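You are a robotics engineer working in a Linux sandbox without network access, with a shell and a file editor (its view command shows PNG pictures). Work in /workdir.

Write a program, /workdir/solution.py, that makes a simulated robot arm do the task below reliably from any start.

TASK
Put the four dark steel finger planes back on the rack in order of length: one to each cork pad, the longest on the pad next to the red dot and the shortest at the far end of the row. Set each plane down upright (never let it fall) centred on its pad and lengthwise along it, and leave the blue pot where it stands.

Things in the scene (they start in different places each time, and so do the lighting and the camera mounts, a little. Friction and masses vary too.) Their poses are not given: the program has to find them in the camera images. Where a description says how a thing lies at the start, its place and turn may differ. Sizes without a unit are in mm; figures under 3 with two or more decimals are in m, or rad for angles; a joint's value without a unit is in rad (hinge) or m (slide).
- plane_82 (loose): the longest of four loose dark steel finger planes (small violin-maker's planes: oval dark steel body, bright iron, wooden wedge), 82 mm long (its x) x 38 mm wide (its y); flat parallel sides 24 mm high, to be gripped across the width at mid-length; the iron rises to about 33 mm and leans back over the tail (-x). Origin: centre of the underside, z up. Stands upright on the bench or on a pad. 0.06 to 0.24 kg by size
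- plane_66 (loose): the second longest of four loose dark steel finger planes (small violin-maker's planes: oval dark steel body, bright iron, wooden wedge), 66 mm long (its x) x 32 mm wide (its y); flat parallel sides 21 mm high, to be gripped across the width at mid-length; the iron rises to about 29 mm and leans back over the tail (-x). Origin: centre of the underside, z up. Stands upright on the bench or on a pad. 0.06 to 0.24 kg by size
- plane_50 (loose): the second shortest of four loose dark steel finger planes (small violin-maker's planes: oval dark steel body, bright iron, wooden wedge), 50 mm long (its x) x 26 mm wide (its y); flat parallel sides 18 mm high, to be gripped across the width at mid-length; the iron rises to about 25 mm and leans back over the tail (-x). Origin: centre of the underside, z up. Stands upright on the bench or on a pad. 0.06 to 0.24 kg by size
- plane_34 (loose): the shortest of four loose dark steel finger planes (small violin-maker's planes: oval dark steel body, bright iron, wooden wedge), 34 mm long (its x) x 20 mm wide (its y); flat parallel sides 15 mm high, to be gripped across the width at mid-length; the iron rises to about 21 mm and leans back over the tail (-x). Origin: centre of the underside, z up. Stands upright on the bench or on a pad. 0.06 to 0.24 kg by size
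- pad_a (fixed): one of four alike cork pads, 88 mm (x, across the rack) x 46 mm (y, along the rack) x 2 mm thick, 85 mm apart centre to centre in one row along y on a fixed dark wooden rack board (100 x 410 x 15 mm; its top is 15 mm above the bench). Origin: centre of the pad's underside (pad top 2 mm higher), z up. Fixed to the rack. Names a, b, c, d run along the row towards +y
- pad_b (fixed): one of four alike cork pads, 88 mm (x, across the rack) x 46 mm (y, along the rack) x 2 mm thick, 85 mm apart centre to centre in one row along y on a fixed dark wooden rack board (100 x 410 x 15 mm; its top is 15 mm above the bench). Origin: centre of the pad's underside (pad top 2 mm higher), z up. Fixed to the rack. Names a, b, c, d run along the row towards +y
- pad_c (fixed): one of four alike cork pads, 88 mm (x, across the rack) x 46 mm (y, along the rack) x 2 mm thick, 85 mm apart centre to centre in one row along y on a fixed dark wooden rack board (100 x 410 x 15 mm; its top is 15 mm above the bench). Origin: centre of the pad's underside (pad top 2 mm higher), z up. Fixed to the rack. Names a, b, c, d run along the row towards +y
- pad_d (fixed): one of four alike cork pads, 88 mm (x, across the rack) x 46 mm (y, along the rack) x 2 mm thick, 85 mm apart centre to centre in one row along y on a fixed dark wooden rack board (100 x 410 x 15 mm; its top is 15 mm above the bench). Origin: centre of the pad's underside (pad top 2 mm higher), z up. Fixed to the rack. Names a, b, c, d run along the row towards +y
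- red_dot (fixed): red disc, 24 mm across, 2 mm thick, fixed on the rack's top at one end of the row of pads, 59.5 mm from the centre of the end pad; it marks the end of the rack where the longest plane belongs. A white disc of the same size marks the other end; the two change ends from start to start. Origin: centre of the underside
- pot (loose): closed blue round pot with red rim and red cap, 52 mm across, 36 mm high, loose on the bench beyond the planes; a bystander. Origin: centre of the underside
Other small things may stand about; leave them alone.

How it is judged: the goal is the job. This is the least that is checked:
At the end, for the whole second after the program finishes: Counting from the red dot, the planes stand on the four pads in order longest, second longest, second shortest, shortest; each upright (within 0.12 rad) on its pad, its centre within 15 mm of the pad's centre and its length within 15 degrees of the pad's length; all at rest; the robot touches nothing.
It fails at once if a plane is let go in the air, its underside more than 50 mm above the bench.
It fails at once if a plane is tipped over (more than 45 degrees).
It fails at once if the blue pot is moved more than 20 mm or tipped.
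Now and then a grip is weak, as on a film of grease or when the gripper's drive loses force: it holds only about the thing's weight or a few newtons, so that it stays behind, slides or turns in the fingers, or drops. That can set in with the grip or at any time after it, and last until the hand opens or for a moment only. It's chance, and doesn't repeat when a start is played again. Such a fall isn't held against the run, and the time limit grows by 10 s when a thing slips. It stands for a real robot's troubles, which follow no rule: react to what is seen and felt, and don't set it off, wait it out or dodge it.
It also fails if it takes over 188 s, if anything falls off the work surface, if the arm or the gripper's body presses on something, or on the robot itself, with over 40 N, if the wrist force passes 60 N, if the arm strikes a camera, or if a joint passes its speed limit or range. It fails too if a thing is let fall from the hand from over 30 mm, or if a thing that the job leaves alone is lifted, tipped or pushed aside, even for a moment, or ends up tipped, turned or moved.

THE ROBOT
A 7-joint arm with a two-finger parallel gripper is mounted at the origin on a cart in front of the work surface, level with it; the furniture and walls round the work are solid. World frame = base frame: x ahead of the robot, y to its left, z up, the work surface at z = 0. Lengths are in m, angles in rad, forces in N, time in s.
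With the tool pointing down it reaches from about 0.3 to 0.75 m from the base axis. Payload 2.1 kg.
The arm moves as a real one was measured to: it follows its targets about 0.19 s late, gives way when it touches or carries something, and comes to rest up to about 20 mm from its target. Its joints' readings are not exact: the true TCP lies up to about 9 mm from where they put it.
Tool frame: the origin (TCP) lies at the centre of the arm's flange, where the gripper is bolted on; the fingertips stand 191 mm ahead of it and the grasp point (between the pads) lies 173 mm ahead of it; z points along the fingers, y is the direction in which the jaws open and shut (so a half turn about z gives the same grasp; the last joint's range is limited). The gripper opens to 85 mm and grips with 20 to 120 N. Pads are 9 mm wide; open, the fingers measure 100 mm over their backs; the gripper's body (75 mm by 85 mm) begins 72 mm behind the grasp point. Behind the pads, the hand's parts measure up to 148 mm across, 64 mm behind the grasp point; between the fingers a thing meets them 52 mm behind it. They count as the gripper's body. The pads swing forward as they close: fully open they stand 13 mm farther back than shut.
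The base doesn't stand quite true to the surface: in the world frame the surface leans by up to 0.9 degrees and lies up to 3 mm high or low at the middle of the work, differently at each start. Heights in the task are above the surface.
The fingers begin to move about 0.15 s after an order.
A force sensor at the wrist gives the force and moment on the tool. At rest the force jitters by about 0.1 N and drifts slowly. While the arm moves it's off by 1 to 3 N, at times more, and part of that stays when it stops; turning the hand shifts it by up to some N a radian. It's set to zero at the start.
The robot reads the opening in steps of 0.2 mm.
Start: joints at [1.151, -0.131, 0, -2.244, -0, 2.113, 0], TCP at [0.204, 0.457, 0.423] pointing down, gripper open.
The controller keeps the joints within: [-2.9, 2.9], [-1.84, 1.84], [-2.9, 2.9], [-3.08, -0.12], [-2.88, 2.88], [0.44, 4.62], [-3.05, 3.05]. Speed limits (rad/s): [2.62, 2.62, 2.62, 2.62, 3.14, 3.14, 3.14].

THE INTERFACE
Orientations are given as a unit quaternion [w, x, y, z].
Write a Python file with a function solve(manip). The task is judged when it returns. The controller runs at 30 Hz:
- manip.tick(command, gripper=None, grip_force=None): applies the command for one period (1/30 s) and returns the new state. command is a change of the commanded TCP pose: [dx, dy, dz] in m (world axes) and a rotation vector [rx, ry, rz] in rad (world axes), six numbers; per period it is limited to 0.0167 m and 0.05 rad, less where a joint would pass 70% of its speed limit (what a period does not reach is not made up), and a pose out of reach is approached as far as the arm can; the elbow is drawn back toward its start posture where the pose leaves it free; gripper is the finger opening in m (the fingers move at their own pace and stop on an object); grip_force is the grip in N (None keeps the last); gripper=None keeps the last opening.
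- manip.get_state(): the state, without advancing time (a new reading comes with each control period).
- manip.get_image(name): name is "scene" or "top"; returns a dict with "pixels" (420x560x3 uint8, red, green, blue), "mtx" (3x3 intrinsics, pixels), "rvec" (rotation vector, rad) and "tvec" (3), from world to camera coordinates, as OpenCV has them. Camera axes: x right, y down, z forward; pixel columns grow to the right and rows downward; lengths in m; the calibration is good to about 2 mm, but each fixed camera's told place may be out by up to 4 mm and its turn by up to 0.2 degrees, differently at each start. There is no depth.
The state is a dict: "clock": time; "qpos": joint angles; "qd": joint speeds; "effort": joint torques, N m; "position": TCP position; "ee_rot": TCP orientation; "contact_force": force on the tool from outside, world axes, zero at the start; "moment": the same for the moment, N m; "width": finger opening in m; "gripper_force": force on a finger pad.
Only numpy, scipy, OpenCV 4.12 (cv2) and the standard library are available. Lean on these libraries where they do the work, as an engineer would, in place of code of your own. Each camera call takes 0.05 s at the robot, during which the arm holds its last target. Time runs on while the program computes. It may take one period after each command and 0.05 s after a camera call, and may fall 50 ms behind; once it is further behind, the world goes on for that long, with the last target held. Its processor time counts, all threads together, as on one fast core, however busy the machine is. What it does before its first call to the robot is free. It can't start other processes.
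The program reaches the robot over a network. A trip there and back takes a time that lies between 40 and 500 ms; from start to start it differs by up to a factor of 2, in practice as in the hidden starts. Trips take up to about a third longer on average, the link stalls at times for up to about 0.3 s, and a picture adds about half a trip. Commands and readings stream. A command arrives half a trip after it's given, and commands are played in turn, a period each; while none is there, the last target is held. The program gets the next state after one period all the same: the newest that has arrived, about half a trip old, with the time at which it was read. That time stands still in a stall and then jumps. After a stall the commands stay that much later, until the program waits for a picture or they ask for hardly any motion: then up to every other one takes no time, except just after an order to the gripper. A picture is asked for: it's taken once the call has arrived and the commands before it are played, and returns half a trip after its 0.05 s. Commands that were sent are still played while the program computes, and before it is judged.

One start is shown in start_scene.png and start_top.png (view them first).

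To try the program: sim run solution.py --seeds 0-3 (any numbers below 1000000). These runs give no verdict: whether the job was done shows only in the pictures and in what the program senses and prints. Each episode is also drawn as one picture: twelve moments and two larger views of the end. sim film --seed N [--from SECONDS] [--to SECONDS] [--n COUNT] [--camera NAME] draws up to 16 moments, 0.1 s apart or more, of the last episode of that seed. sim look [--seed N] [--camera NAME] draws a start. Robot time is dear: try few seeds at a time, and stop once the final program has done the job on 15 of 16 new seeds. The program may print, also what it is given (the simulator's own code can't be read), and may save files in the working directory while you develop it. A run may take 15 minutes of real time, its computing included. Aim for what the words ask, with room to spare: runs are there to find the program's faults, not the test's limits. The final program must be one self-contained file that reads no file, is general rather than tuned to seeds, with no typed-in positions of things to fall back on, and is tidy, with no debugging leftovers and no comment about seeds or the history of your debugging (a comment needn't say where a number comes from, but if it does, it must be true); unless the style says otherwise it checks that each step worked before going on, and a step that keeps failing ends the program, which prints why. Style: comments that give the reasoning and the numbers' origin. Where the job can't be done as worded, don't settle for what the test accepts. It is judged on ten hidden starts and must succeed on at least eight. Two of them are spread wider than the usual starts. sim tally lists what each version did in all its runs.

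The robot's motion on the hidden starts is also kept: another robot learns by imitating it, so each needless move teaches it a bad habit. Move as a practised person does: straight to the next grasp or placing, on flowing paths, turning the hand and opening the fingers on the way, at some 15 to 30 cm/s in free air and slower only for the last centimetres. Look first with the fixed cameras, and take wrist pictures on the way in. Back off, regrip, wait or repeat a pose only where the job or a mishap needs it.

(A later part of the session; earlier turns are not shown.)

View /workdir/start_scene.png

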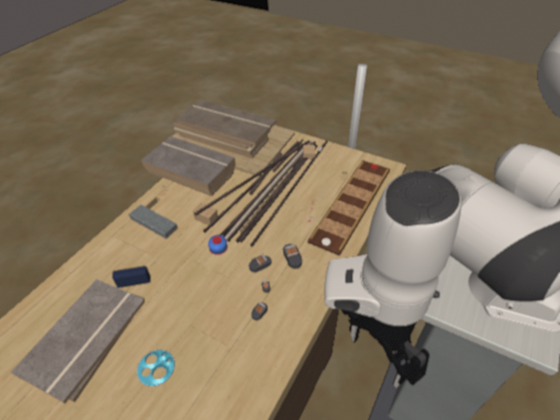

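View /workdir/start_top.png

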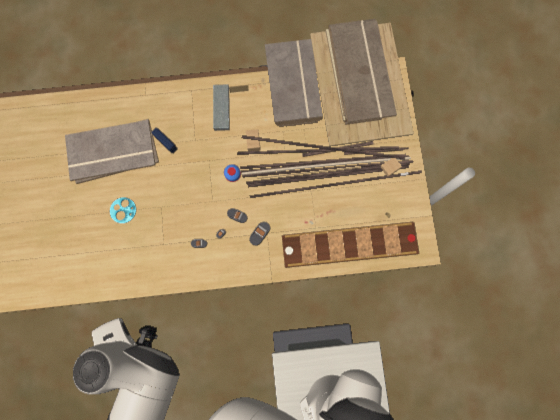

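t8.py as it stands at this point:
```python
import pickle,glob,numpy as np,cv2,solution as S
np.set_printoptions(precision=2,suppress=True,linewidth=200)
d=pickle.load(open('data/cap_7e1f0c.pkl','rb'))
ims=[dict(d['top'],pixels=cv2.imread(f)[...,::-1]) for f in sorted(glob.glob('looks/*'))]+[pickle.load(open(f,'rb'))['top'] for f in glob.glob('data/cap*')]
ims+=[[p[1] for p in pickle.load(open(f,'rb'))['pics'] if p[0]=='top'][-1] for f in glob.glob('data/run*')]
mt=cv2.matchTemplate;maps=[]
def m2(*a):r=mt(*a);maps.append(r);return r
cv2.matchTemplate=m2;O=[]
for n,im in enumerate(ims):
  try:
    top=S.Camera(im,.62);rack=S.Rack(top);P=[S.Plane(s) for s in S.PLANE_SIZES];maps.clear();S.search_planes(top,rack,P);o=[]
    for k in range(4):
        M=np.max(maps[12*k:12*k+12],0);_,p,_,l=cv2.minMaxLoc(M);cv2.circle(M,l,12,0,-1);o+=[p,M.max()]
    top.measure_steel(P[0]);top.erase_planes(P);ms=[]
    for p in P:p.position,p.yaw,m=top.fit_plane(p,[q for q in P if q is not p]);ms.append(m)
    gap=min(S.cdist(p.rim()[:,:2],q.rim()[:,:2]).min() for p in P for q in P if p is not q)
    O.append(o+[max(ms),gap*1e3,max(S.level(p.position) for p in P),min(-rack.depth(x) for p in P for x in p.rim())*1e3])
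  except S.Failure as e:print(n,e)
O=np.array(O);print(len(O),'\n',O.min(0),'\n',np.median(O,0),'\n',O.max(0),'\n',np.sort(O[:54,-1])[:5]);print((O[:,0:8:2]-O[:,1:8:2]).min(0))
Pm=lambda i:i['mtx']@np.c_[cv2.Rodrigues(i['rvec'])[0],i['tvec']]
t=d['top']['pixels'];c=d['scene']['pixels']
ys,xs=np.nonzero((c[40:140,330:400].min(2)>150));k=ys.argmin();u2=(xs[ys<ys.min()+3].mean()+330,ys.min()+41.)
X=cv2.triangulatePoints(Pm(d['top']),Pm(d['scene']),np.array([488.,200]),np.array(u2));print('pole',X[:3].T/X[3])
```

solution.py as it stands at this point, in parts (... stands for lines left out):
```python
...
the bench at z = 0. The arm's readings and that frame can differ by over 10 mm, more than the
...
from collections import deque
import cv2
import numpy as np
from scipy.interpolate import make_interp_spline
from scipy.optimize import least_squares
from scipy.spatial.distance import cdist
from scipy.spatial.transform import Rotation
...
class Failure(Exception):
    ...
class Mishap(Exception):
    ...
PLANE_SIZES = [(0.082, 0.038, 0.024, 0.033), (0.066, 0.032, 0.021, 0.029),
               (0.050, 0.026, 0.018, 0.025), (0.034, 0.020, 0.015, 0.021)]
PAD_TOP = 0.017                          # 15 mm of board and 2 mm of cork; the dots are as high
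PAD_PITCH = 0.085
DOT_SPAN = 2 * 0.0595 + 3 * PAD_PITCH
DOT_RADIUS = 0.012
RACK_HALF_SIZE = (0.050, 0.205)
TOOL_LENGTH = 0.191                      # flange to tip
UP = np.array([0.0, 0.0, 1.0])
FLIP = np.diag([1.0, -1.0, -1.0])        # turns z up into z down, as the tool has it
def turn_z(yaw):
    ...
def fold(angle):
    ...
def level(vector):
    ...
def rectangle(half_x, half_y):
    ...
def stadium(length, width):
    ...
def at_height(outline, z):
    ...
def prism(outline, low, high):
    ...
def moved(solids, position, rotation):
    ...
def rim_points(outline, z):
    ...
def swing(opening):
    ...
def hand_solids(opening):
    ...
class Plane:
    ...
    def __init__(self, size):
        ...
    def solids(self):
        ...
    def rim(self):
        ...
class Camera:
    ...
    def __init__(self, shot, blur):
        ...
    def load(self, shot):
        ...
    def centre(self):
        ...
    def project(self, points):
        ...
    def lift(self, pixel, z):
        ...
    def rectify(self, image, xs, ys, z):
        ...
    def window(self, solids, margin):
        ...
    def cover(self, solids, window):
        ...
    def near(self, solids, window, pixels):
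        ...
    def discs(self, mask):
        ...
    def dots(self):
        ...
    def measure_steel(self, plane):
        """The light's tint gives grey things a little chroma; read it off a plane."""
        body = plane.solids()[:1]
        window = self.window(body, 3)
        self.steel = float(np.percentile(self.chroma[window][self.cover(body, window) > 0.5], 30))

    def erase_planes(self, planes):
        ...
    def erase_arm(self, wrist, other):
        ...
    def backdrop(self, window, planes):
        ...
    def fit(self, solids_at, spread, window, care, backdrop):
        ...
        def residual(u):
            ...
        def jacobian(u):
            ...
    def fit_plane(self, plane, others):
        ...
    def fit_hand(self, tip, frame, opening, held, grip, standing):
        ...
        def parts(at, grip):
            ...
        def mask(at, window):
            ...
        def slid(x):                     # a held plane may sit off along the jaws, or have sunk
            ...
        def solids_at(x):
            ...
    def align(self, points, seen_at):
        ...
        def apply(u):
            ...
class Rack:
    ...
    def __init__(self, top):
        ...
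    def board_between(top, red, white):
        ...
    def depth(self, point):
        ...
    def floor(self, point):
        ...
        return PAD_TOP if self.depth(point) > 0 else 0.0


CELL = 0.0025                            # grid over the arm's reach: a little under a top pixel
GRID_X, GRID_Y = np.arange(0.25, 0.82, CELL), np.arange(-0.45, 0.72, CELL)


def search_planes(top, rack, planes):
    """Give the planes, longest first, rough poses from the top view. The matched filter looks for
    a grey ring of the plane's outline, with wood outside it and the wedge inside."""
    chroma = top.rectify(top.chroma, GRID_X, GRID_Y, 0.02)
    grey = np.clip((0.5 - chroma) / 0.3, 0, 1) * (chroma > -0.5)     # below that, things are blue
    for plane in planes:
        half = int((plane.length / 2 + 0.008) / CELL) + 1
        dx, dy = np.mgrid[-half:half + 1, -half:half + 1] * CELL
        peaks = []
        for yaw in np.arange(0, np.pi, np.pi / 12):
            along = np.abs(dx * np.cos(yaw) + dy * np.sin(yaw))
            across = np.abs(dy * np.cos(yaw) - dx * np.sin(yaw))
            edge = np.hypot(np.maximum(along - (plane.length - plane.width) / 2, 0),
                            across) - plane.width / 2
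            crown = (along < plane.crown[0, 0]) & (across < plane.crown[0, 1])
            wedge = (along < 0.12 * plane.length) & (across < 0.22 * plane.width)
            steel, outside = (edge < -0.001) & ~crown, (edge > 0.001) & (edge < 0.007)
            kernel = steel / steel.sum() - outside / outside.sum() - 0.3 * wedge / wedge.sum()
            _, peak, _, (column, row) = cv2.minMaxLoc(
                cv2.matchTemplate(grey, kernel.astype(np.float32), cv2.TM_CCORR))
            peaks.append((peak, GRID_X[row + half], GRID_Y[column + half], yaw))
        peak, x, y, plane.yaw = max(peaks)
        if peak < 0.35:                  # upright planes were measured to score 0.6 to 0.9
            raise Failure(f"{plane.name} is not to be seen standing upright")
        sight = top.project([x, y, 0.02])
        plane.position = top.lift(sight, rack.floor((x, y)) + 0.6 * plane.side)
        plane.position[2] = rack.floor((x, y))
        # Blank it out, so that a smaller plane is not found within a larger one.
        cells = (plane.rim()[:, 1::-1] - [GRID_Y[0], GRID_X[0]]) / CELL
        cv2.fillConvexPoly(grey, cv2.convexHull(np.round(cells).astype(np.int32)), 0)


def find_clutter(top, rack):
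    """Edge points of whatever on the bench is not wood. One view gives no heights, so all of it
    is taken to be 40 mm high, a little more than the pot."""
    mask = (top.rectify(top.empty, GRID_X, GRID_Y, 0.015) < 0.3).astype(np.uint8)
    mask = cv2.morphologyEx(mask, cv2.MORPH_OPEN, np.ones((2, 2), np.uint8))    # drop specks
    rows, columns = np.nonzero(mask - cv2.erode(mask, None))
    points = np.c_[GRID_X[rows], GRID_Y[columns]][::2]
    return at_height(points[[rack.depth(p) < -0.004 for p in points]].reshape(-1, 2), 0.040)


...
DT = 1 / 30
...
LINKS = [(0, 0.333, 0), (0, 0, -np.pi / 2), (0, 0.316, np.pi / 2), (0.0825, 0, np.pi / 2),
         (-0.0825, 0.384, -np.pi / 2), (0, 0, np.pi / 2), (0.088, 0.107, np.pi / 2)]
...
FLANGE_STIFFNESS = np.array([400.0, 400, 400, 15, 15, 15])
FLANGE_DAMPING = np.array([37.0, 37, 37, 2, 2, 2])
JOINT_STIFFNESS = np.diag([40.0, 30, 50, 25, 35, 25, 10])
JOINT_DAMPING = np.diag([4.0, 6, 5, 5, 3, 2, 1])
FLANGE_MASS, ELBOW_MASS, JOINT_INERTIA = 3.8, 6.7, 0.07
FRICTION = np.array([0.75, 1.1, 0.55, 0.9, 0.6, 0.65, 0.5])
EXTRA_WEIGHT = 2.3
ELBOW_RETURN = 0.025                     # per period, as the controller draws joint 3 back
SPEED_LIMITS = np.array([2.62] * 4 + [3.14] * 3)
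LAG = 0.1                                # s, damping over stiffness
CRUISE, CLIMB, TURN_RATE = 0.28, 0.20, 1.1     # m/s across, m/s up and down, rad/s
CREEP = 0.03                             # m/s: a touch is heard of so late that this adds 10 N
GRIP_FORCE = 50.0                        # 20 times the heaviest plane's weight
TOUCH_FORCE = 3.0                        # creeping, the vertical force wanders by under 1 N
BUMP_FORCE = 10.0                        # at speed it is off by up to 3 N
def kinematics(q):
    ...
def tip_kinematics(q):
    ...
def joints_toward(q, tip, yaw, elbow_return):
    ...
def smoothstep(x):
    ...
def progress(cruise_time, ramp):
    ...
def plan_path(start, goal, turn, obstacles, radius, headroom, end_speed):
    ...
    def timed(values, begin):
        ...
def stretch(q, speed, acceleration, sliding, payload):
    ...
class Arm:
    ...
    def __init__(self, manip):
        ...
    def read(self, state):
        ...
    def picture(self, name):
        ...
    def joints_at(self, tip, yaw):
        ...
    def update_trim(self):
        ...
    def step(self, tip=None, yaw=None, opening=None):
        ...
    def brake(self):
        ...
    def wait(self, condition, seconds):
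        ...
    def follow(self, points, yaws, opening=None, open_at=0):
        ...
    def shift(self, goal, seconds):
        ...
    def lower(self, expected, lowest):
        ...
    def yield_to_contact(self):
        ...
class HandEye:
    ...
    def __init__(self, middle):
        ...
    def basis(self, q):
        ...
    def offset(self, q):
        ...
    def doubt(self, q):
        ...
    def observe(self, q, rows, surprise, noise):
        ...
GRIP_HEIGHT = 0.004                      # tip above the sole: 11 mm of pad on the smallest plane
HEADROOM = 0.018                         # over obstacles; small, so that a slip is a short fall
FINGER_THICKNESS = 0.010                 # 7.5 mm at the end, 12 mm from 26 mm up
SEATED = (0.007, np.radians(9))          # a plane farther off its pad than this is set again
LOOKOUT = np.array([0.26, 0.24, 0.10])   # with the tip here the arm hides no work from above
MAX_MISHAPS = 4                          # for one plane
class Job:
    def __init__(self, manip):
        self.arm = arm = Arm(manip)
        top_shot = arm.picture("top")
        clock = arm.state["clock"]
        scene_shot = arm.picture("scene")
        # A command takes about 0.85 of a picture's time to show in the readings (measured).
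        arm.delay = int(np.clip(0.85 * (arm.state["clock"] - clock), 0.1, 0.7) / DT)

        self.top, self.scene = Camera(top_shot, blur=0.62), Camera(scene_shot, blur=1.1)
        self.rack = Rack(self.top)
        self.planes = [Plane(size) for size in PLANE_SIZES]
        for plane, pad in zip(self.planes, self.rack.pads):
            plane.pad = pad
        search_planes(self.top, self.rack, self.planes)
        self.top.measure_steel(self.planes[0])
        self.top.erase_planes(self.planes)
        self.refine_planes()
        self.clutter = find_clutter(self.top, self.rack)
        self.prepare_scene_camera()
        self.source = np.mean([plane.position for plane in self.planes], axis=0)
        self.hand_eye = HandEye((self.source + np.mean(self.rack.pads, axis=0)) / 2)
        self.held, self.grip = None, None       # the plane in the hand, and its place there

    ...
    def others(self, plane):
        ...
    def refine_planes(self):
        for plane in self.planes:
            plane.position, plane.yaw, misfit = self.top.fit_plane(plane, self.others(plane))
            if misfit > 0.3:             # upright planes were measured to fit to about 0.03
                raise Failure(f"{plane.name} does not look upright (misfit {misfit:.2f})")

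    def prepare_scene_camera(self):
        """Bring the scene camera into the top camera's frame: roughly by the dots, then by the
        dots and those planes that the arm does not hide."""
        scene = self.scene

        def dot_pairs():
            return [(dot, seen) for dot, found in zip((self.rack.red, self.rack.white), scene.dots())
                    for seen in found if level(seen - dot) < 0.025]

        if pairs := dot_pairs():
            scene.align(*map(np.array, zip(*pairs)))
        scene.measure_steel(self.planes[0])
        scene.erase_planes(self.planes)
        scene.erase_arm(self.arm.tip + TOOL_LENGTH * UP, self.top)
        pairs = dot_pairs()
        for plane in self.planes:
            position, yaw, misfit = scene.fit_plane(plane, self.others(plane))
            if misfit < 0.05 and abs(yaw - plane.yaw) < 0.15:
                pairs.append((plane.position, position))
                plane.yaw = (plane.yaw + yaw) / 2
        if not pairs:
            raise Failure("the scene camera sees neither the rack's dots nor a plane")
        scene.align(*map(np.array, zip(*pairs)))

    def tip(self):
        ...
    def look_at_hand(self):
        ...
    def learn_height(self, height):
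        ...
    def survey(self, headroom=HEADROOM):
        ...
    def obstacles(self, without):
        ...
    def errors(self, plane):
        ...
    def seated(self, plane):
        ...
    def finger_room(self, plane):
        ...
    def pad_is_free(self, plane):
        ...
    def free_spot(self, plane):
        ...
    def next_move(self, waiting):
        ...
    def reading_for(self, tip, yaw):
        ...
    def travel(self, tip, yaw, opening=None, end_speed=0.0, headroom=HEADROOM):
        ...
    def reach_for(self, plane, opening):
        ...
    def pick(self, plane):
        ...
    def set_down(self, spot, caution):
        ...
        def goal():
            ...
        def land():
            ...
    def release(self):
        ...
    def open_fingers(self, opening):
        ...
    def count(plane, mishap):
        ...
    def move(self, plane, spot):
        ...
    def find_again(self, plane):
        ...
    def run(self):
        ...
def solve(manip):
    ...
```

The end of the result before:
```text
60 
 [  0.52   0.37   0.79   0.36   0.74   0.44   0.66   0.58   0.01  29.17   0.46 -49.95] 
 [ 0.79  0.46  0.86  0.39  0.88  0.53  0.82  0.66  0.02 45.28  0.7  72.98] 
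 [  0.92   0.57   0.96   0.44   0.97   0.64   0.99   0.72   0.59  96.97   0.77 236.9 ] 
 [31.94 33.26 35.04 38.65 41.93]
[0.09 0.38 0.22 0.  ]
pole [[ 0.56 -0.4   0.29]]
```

```bash
cd /workdir; cat >> t8.py <<'E'
out=[]
for n in list(np.argsort(O[:,6]-O[:,7])[:6])+list(np.argsort(O[:,0]-O[:,1])[:3]):
    im=ims[n];top=S.Camera(im,.62);rack=S.Rack(top);P=[S.Plane(s) for s in S.PLANE_SIZES];maps.clear();S.search_planes(top,rack,P);o=im['pixels'][...,::-1].copy()
    for k,col in((0,(255,0,0)),(3,(0,0,255))):
        M=np.max(maps[12*k:12*k+12],0);h=(len(S.GRID_X)-M.shape[0])//2
        for r in range(3):
            _,p,_,l=cv2.minMaxLoc(M);cv2.circle(M,l,12,0,-1);u=top.project([S.GRID_X[l[1]+h],S.GRID_Y[l[0]+h],.02]).astype(int);cv2.circle(o,tuple(u),14,col);cv2.putText(o,'%.2f'%p,tuple(u+[12,k*4]),0,.4,col)
    cv2.putText(o,str(n),(90,100),0,.6,(0,0,0));out.append(cv2.resize(o[80:320,80:480],None,fx=1.5,fy=1.5))
cv2.imwrite('m.png',np.vstack([np.hstack(out[i:i+3]) for i in (0,3,6)]))
E
python3 t8.py >/dev/null
```

View /workdir/m.png

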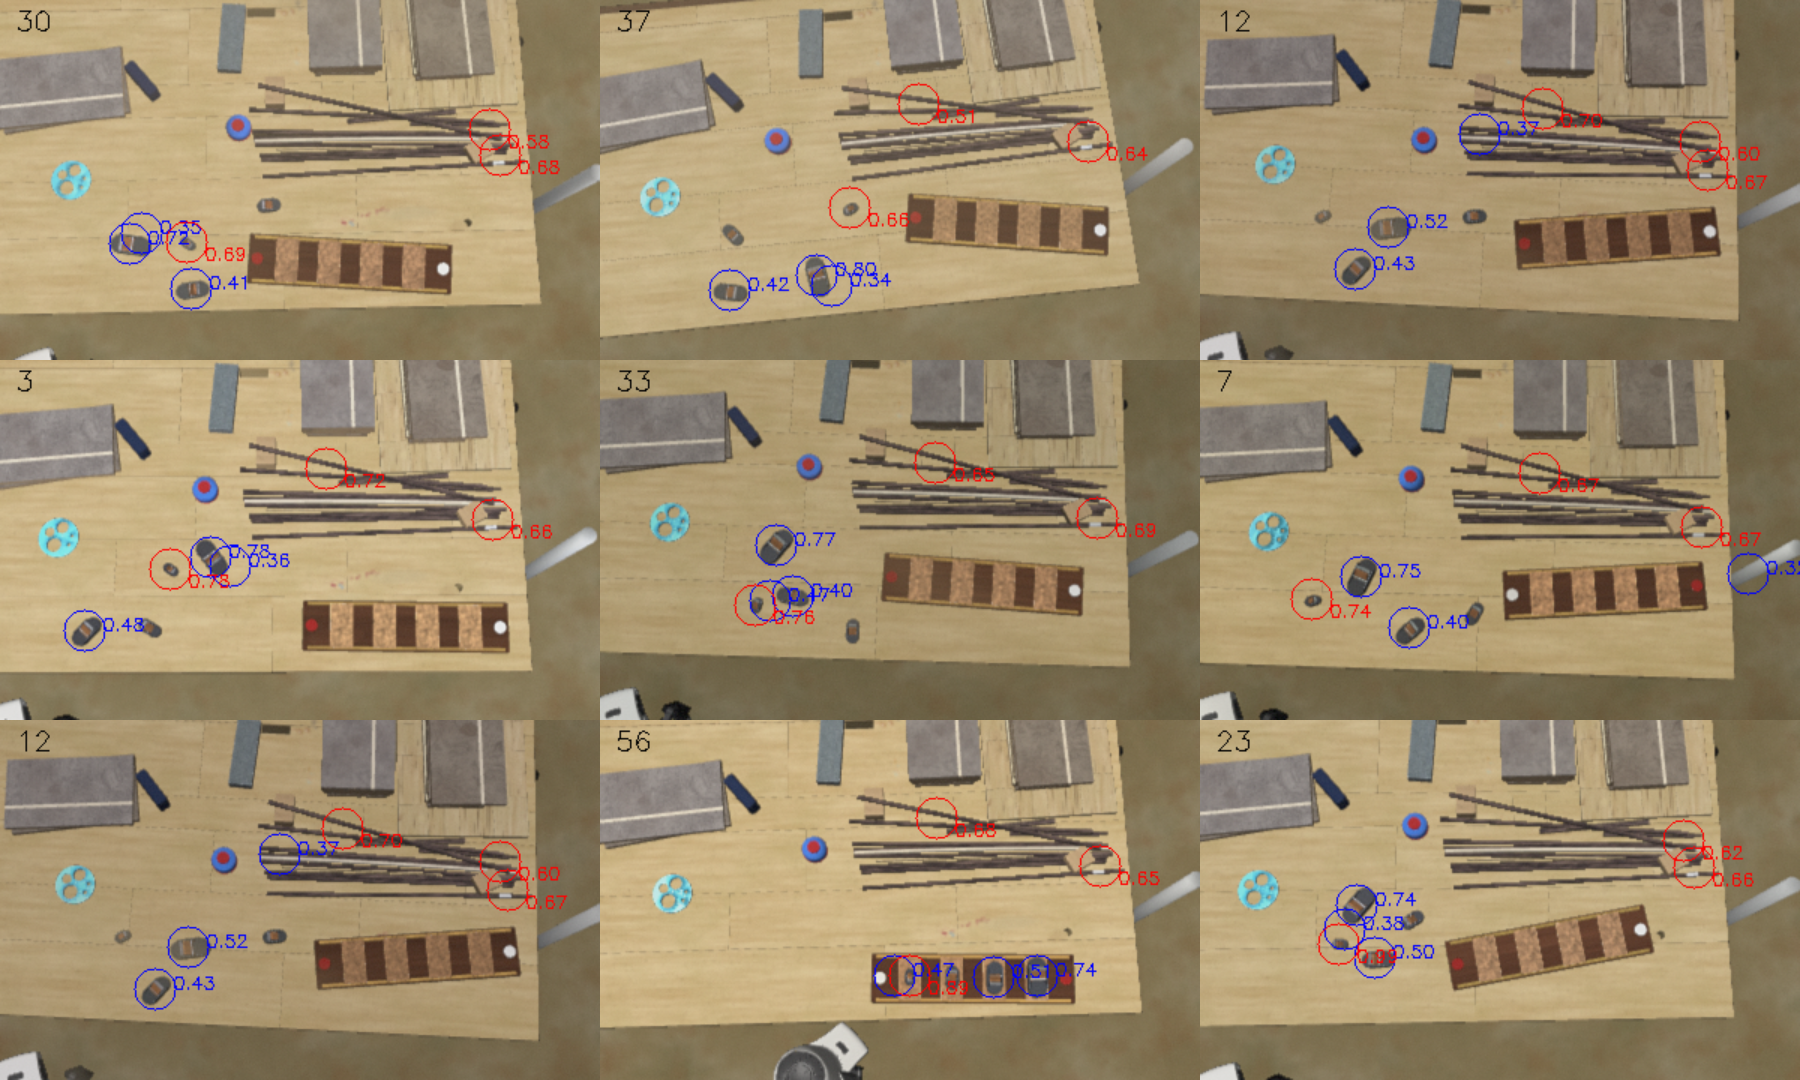

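```bash
cd /workdir; python3 - <<'E'
s=open('solution.py').read()
def rep(a,b):
    global s
    assert s.count(a)==1,(s.count(a),a)
    s=s.replace(a,b)
a=s.index("def search_planes");b=s.index("def find_clutter")
s=s[:a]+'''def plane_pattern(plane, yaw):
    """A plane as seen from above on the grid: positive on steel, negative on the wood round it
    and in the middle of the wedge, zero where it may be either."""
    half = int((plane.length / 2 + 0.010) / CELL) + 1
    dx, dy = np.mgrid[-half:half + 1, -half:half + 1] * CELL
    along = np.abs(dx * np.cos(yaw) + dy * np.sin(yaw))
    across = np.abs(dy * np.cos(yaw) - dx * np.sin(yaw))
    edge = np.hypot(np.maximum(along - (plane.length - plane.width) / 2, 0), across) - plane.width / 2
    crown = (along < plane.crown[0, 0]) & (across < plane.crown[0, 1])
    wedge = (along < 0.06 * plane.length) & (across < 0.2 * plane.width)
    steel, wood = (edge < -0.0015) & ~crown, (edge > 0.001) & (edge < 0.010) | wedge
    return (steel / steel.sum() - wood / wood.sum()).astype(np.float32)


def search_planes(top, rack, planes):
    """Give the planes, longest first, rough poses from the top view. A matched filter names
    candidates; the one whose pattern correlates best wins. Correlation ignores contrast, so a
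    plane paled by glare still beats dark clutter that is only roughly its shape."""
    chroma = top.rectify(top.chroma, GRID_X, GRID_Y, 0.02)
    # From 0.7 up all is wood alike, and under -0.5 things are blue rather than grey.
    grey = np.clip(0.7 - chroma, 0, 0.7) * (chroma > -0.5)
    yaws = np.arange(0, np.pi, np.pi / 12)
    for plane in planes:
        patterns = [plane_pattern(plane, yaw) for yaw in yaws]
        size = len(patterns[0])
        scores = np.array([cv2.matchTemplate(grey, pattern, cv2.TM_CCORR) for pattern in patterns])
        best, candidates = scores.max(axis=0), []
        for _ in range(15):
            column, row = cv2.minMaxLoc(best)[3]
            cv2.circle(best, (column, row), 5, -1, cv2.FILLED)
            turn = scores[:, row, column].argmax()
            used = patterns[turn] != 0
            seen = grey[row:row + size, column:column + size][used]
            match = np.corrcoef(seen, patterns[turn][used])[0, 1] if seen.std() > 0.05 else 0.0
            candidates.append((match, GRID_X[row + size // 2], GRID_Y[column + size // 2], yaws[turn]))
        CANDS.append(sorted(candidates)[::-1])
        match, x, y, plane.yaw = max(candidates)
        if match < 0.6:
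            raise Failure(f"{plane.name} is not to be seen standing upright")
        floor = rack.floor((x, y))
        plane.position = top.lift(top.project([x, y, 0.02]), floor + 0.6 * plane.side)
        plane.position[2] = floor
        # Blank it out, so that a smaller plane is not found within a larger one.
        cells = (plane.rim()[:, 1::-1] - [GRID_Y[0], GRID_X[0]]) / CELL
        cv2.fillConvexPoly(grey, cv2.convexHull(np.round(cells).astype(np.int32)), 0)

CANDS=[]
'''+s[b:]
rep("""        for plane in self.planes:
            plane.position, plane.yaw, misfit = self.top""","""        for plane in self.planes:
            self.top.measure_steel(plane)
            plane.position, plane.yaw, misfit = self.top""")
rep("        self.top.measure_steel(self.planes[0])\n","")
rep("The light's tint gives grey things a little chroma; read it off a plane.","The light's tint and glare give grey things some chroma; read it off a plane.")
open('solution.py','w').write(s)
s=open('t8.py').read()
s=s[:s.index("Pm=lambda")]
s=s.replace("maps.clear();","S.CANDS.clear();").replace("M=np.max(maps[12*k:12*k+12],0);_,p,_,l=cv2.minMaxLoc(M);cv2.circle(M,l,12,0,-1);o+=[p,M.max()]","o+=[S.CANDS[k][0][0],S.CANDS[k][1][0]]").replace("for p in P:p.position","for p in P:top.measure_steel(p);p.position")
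s=s.replace("ims+=[[p","ims+=[[p").replace("mt=cv2","""rng=np.random.default_rng(0)
import sys
if len(sys.argv)>1: ims=[dict(i,pixels=np.clip((i['pixels']*rng.uniform(.55,1.1)+rng.uniform(0,25)*np.array([1,.85,.6]))*rng.uniform(.94,1.06,3)+rng.normal(0,2,i['pixels'].shape),0,255).astype('uint8')) for i in ims*3]
mt=cv2""")
open('t8.py','w').write(s)
E
python3 t8.py; python3 t8.py stress
```

```text
12 plane_34 is not to be seen standing upright
59 
 [  0.87   0.65   0.93   0.62   0.93   0.65   0.9    0.51   0.02  29.12   0.46 -49.97] 
 [ 0.95  0.7   0.96  0.67  0.97  0.7   0.96  0.56  0.03 45.84  0.7  73.42] 
 [  0.99   0.76   0.99   0.69   0.99   0.75   0.99   0.62   0.23  96.86   0.75 236.9 ] 
 [-49.73  31.94  33.26  35.09  38.69]
[0.13 0.24 0.2  0.31]
12 plane_34 is not to be seen standing upright
35 the rack's red and white dots were not found
46 the rack's red and white dots were not found
52 the rack's red and white dots were not found
58 the rack's red and white dots were not found
72 plane_34 is not to be seen standing upright
119 the rack's red and white dots were not found
132 plane_34 is not to be seen standing upright
139 the rack's red and white dots were not found
159 the rack's red and white dots were not found
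179 the rack's red and white dots were not found
169 
 [  0.87   0.61   0.91   0.62   0.92   0.63   0.9    0.42   0.03  28.93   0.46 -49.98] 
 [ 0.94  0.69  0.96  0.67  0.96  0.7   0.95  0.56  0.06 46.09  0.7  73.87] 
 [  0.99   0.77   0.99   0.71   0.99   0.76   0.99   0.63   0.29  96.92   0.75 236.64] 
 [-49.94 -49.76 -49.53 -49.35  31.82]
[0.14 0.22 0.18 0.29]
```

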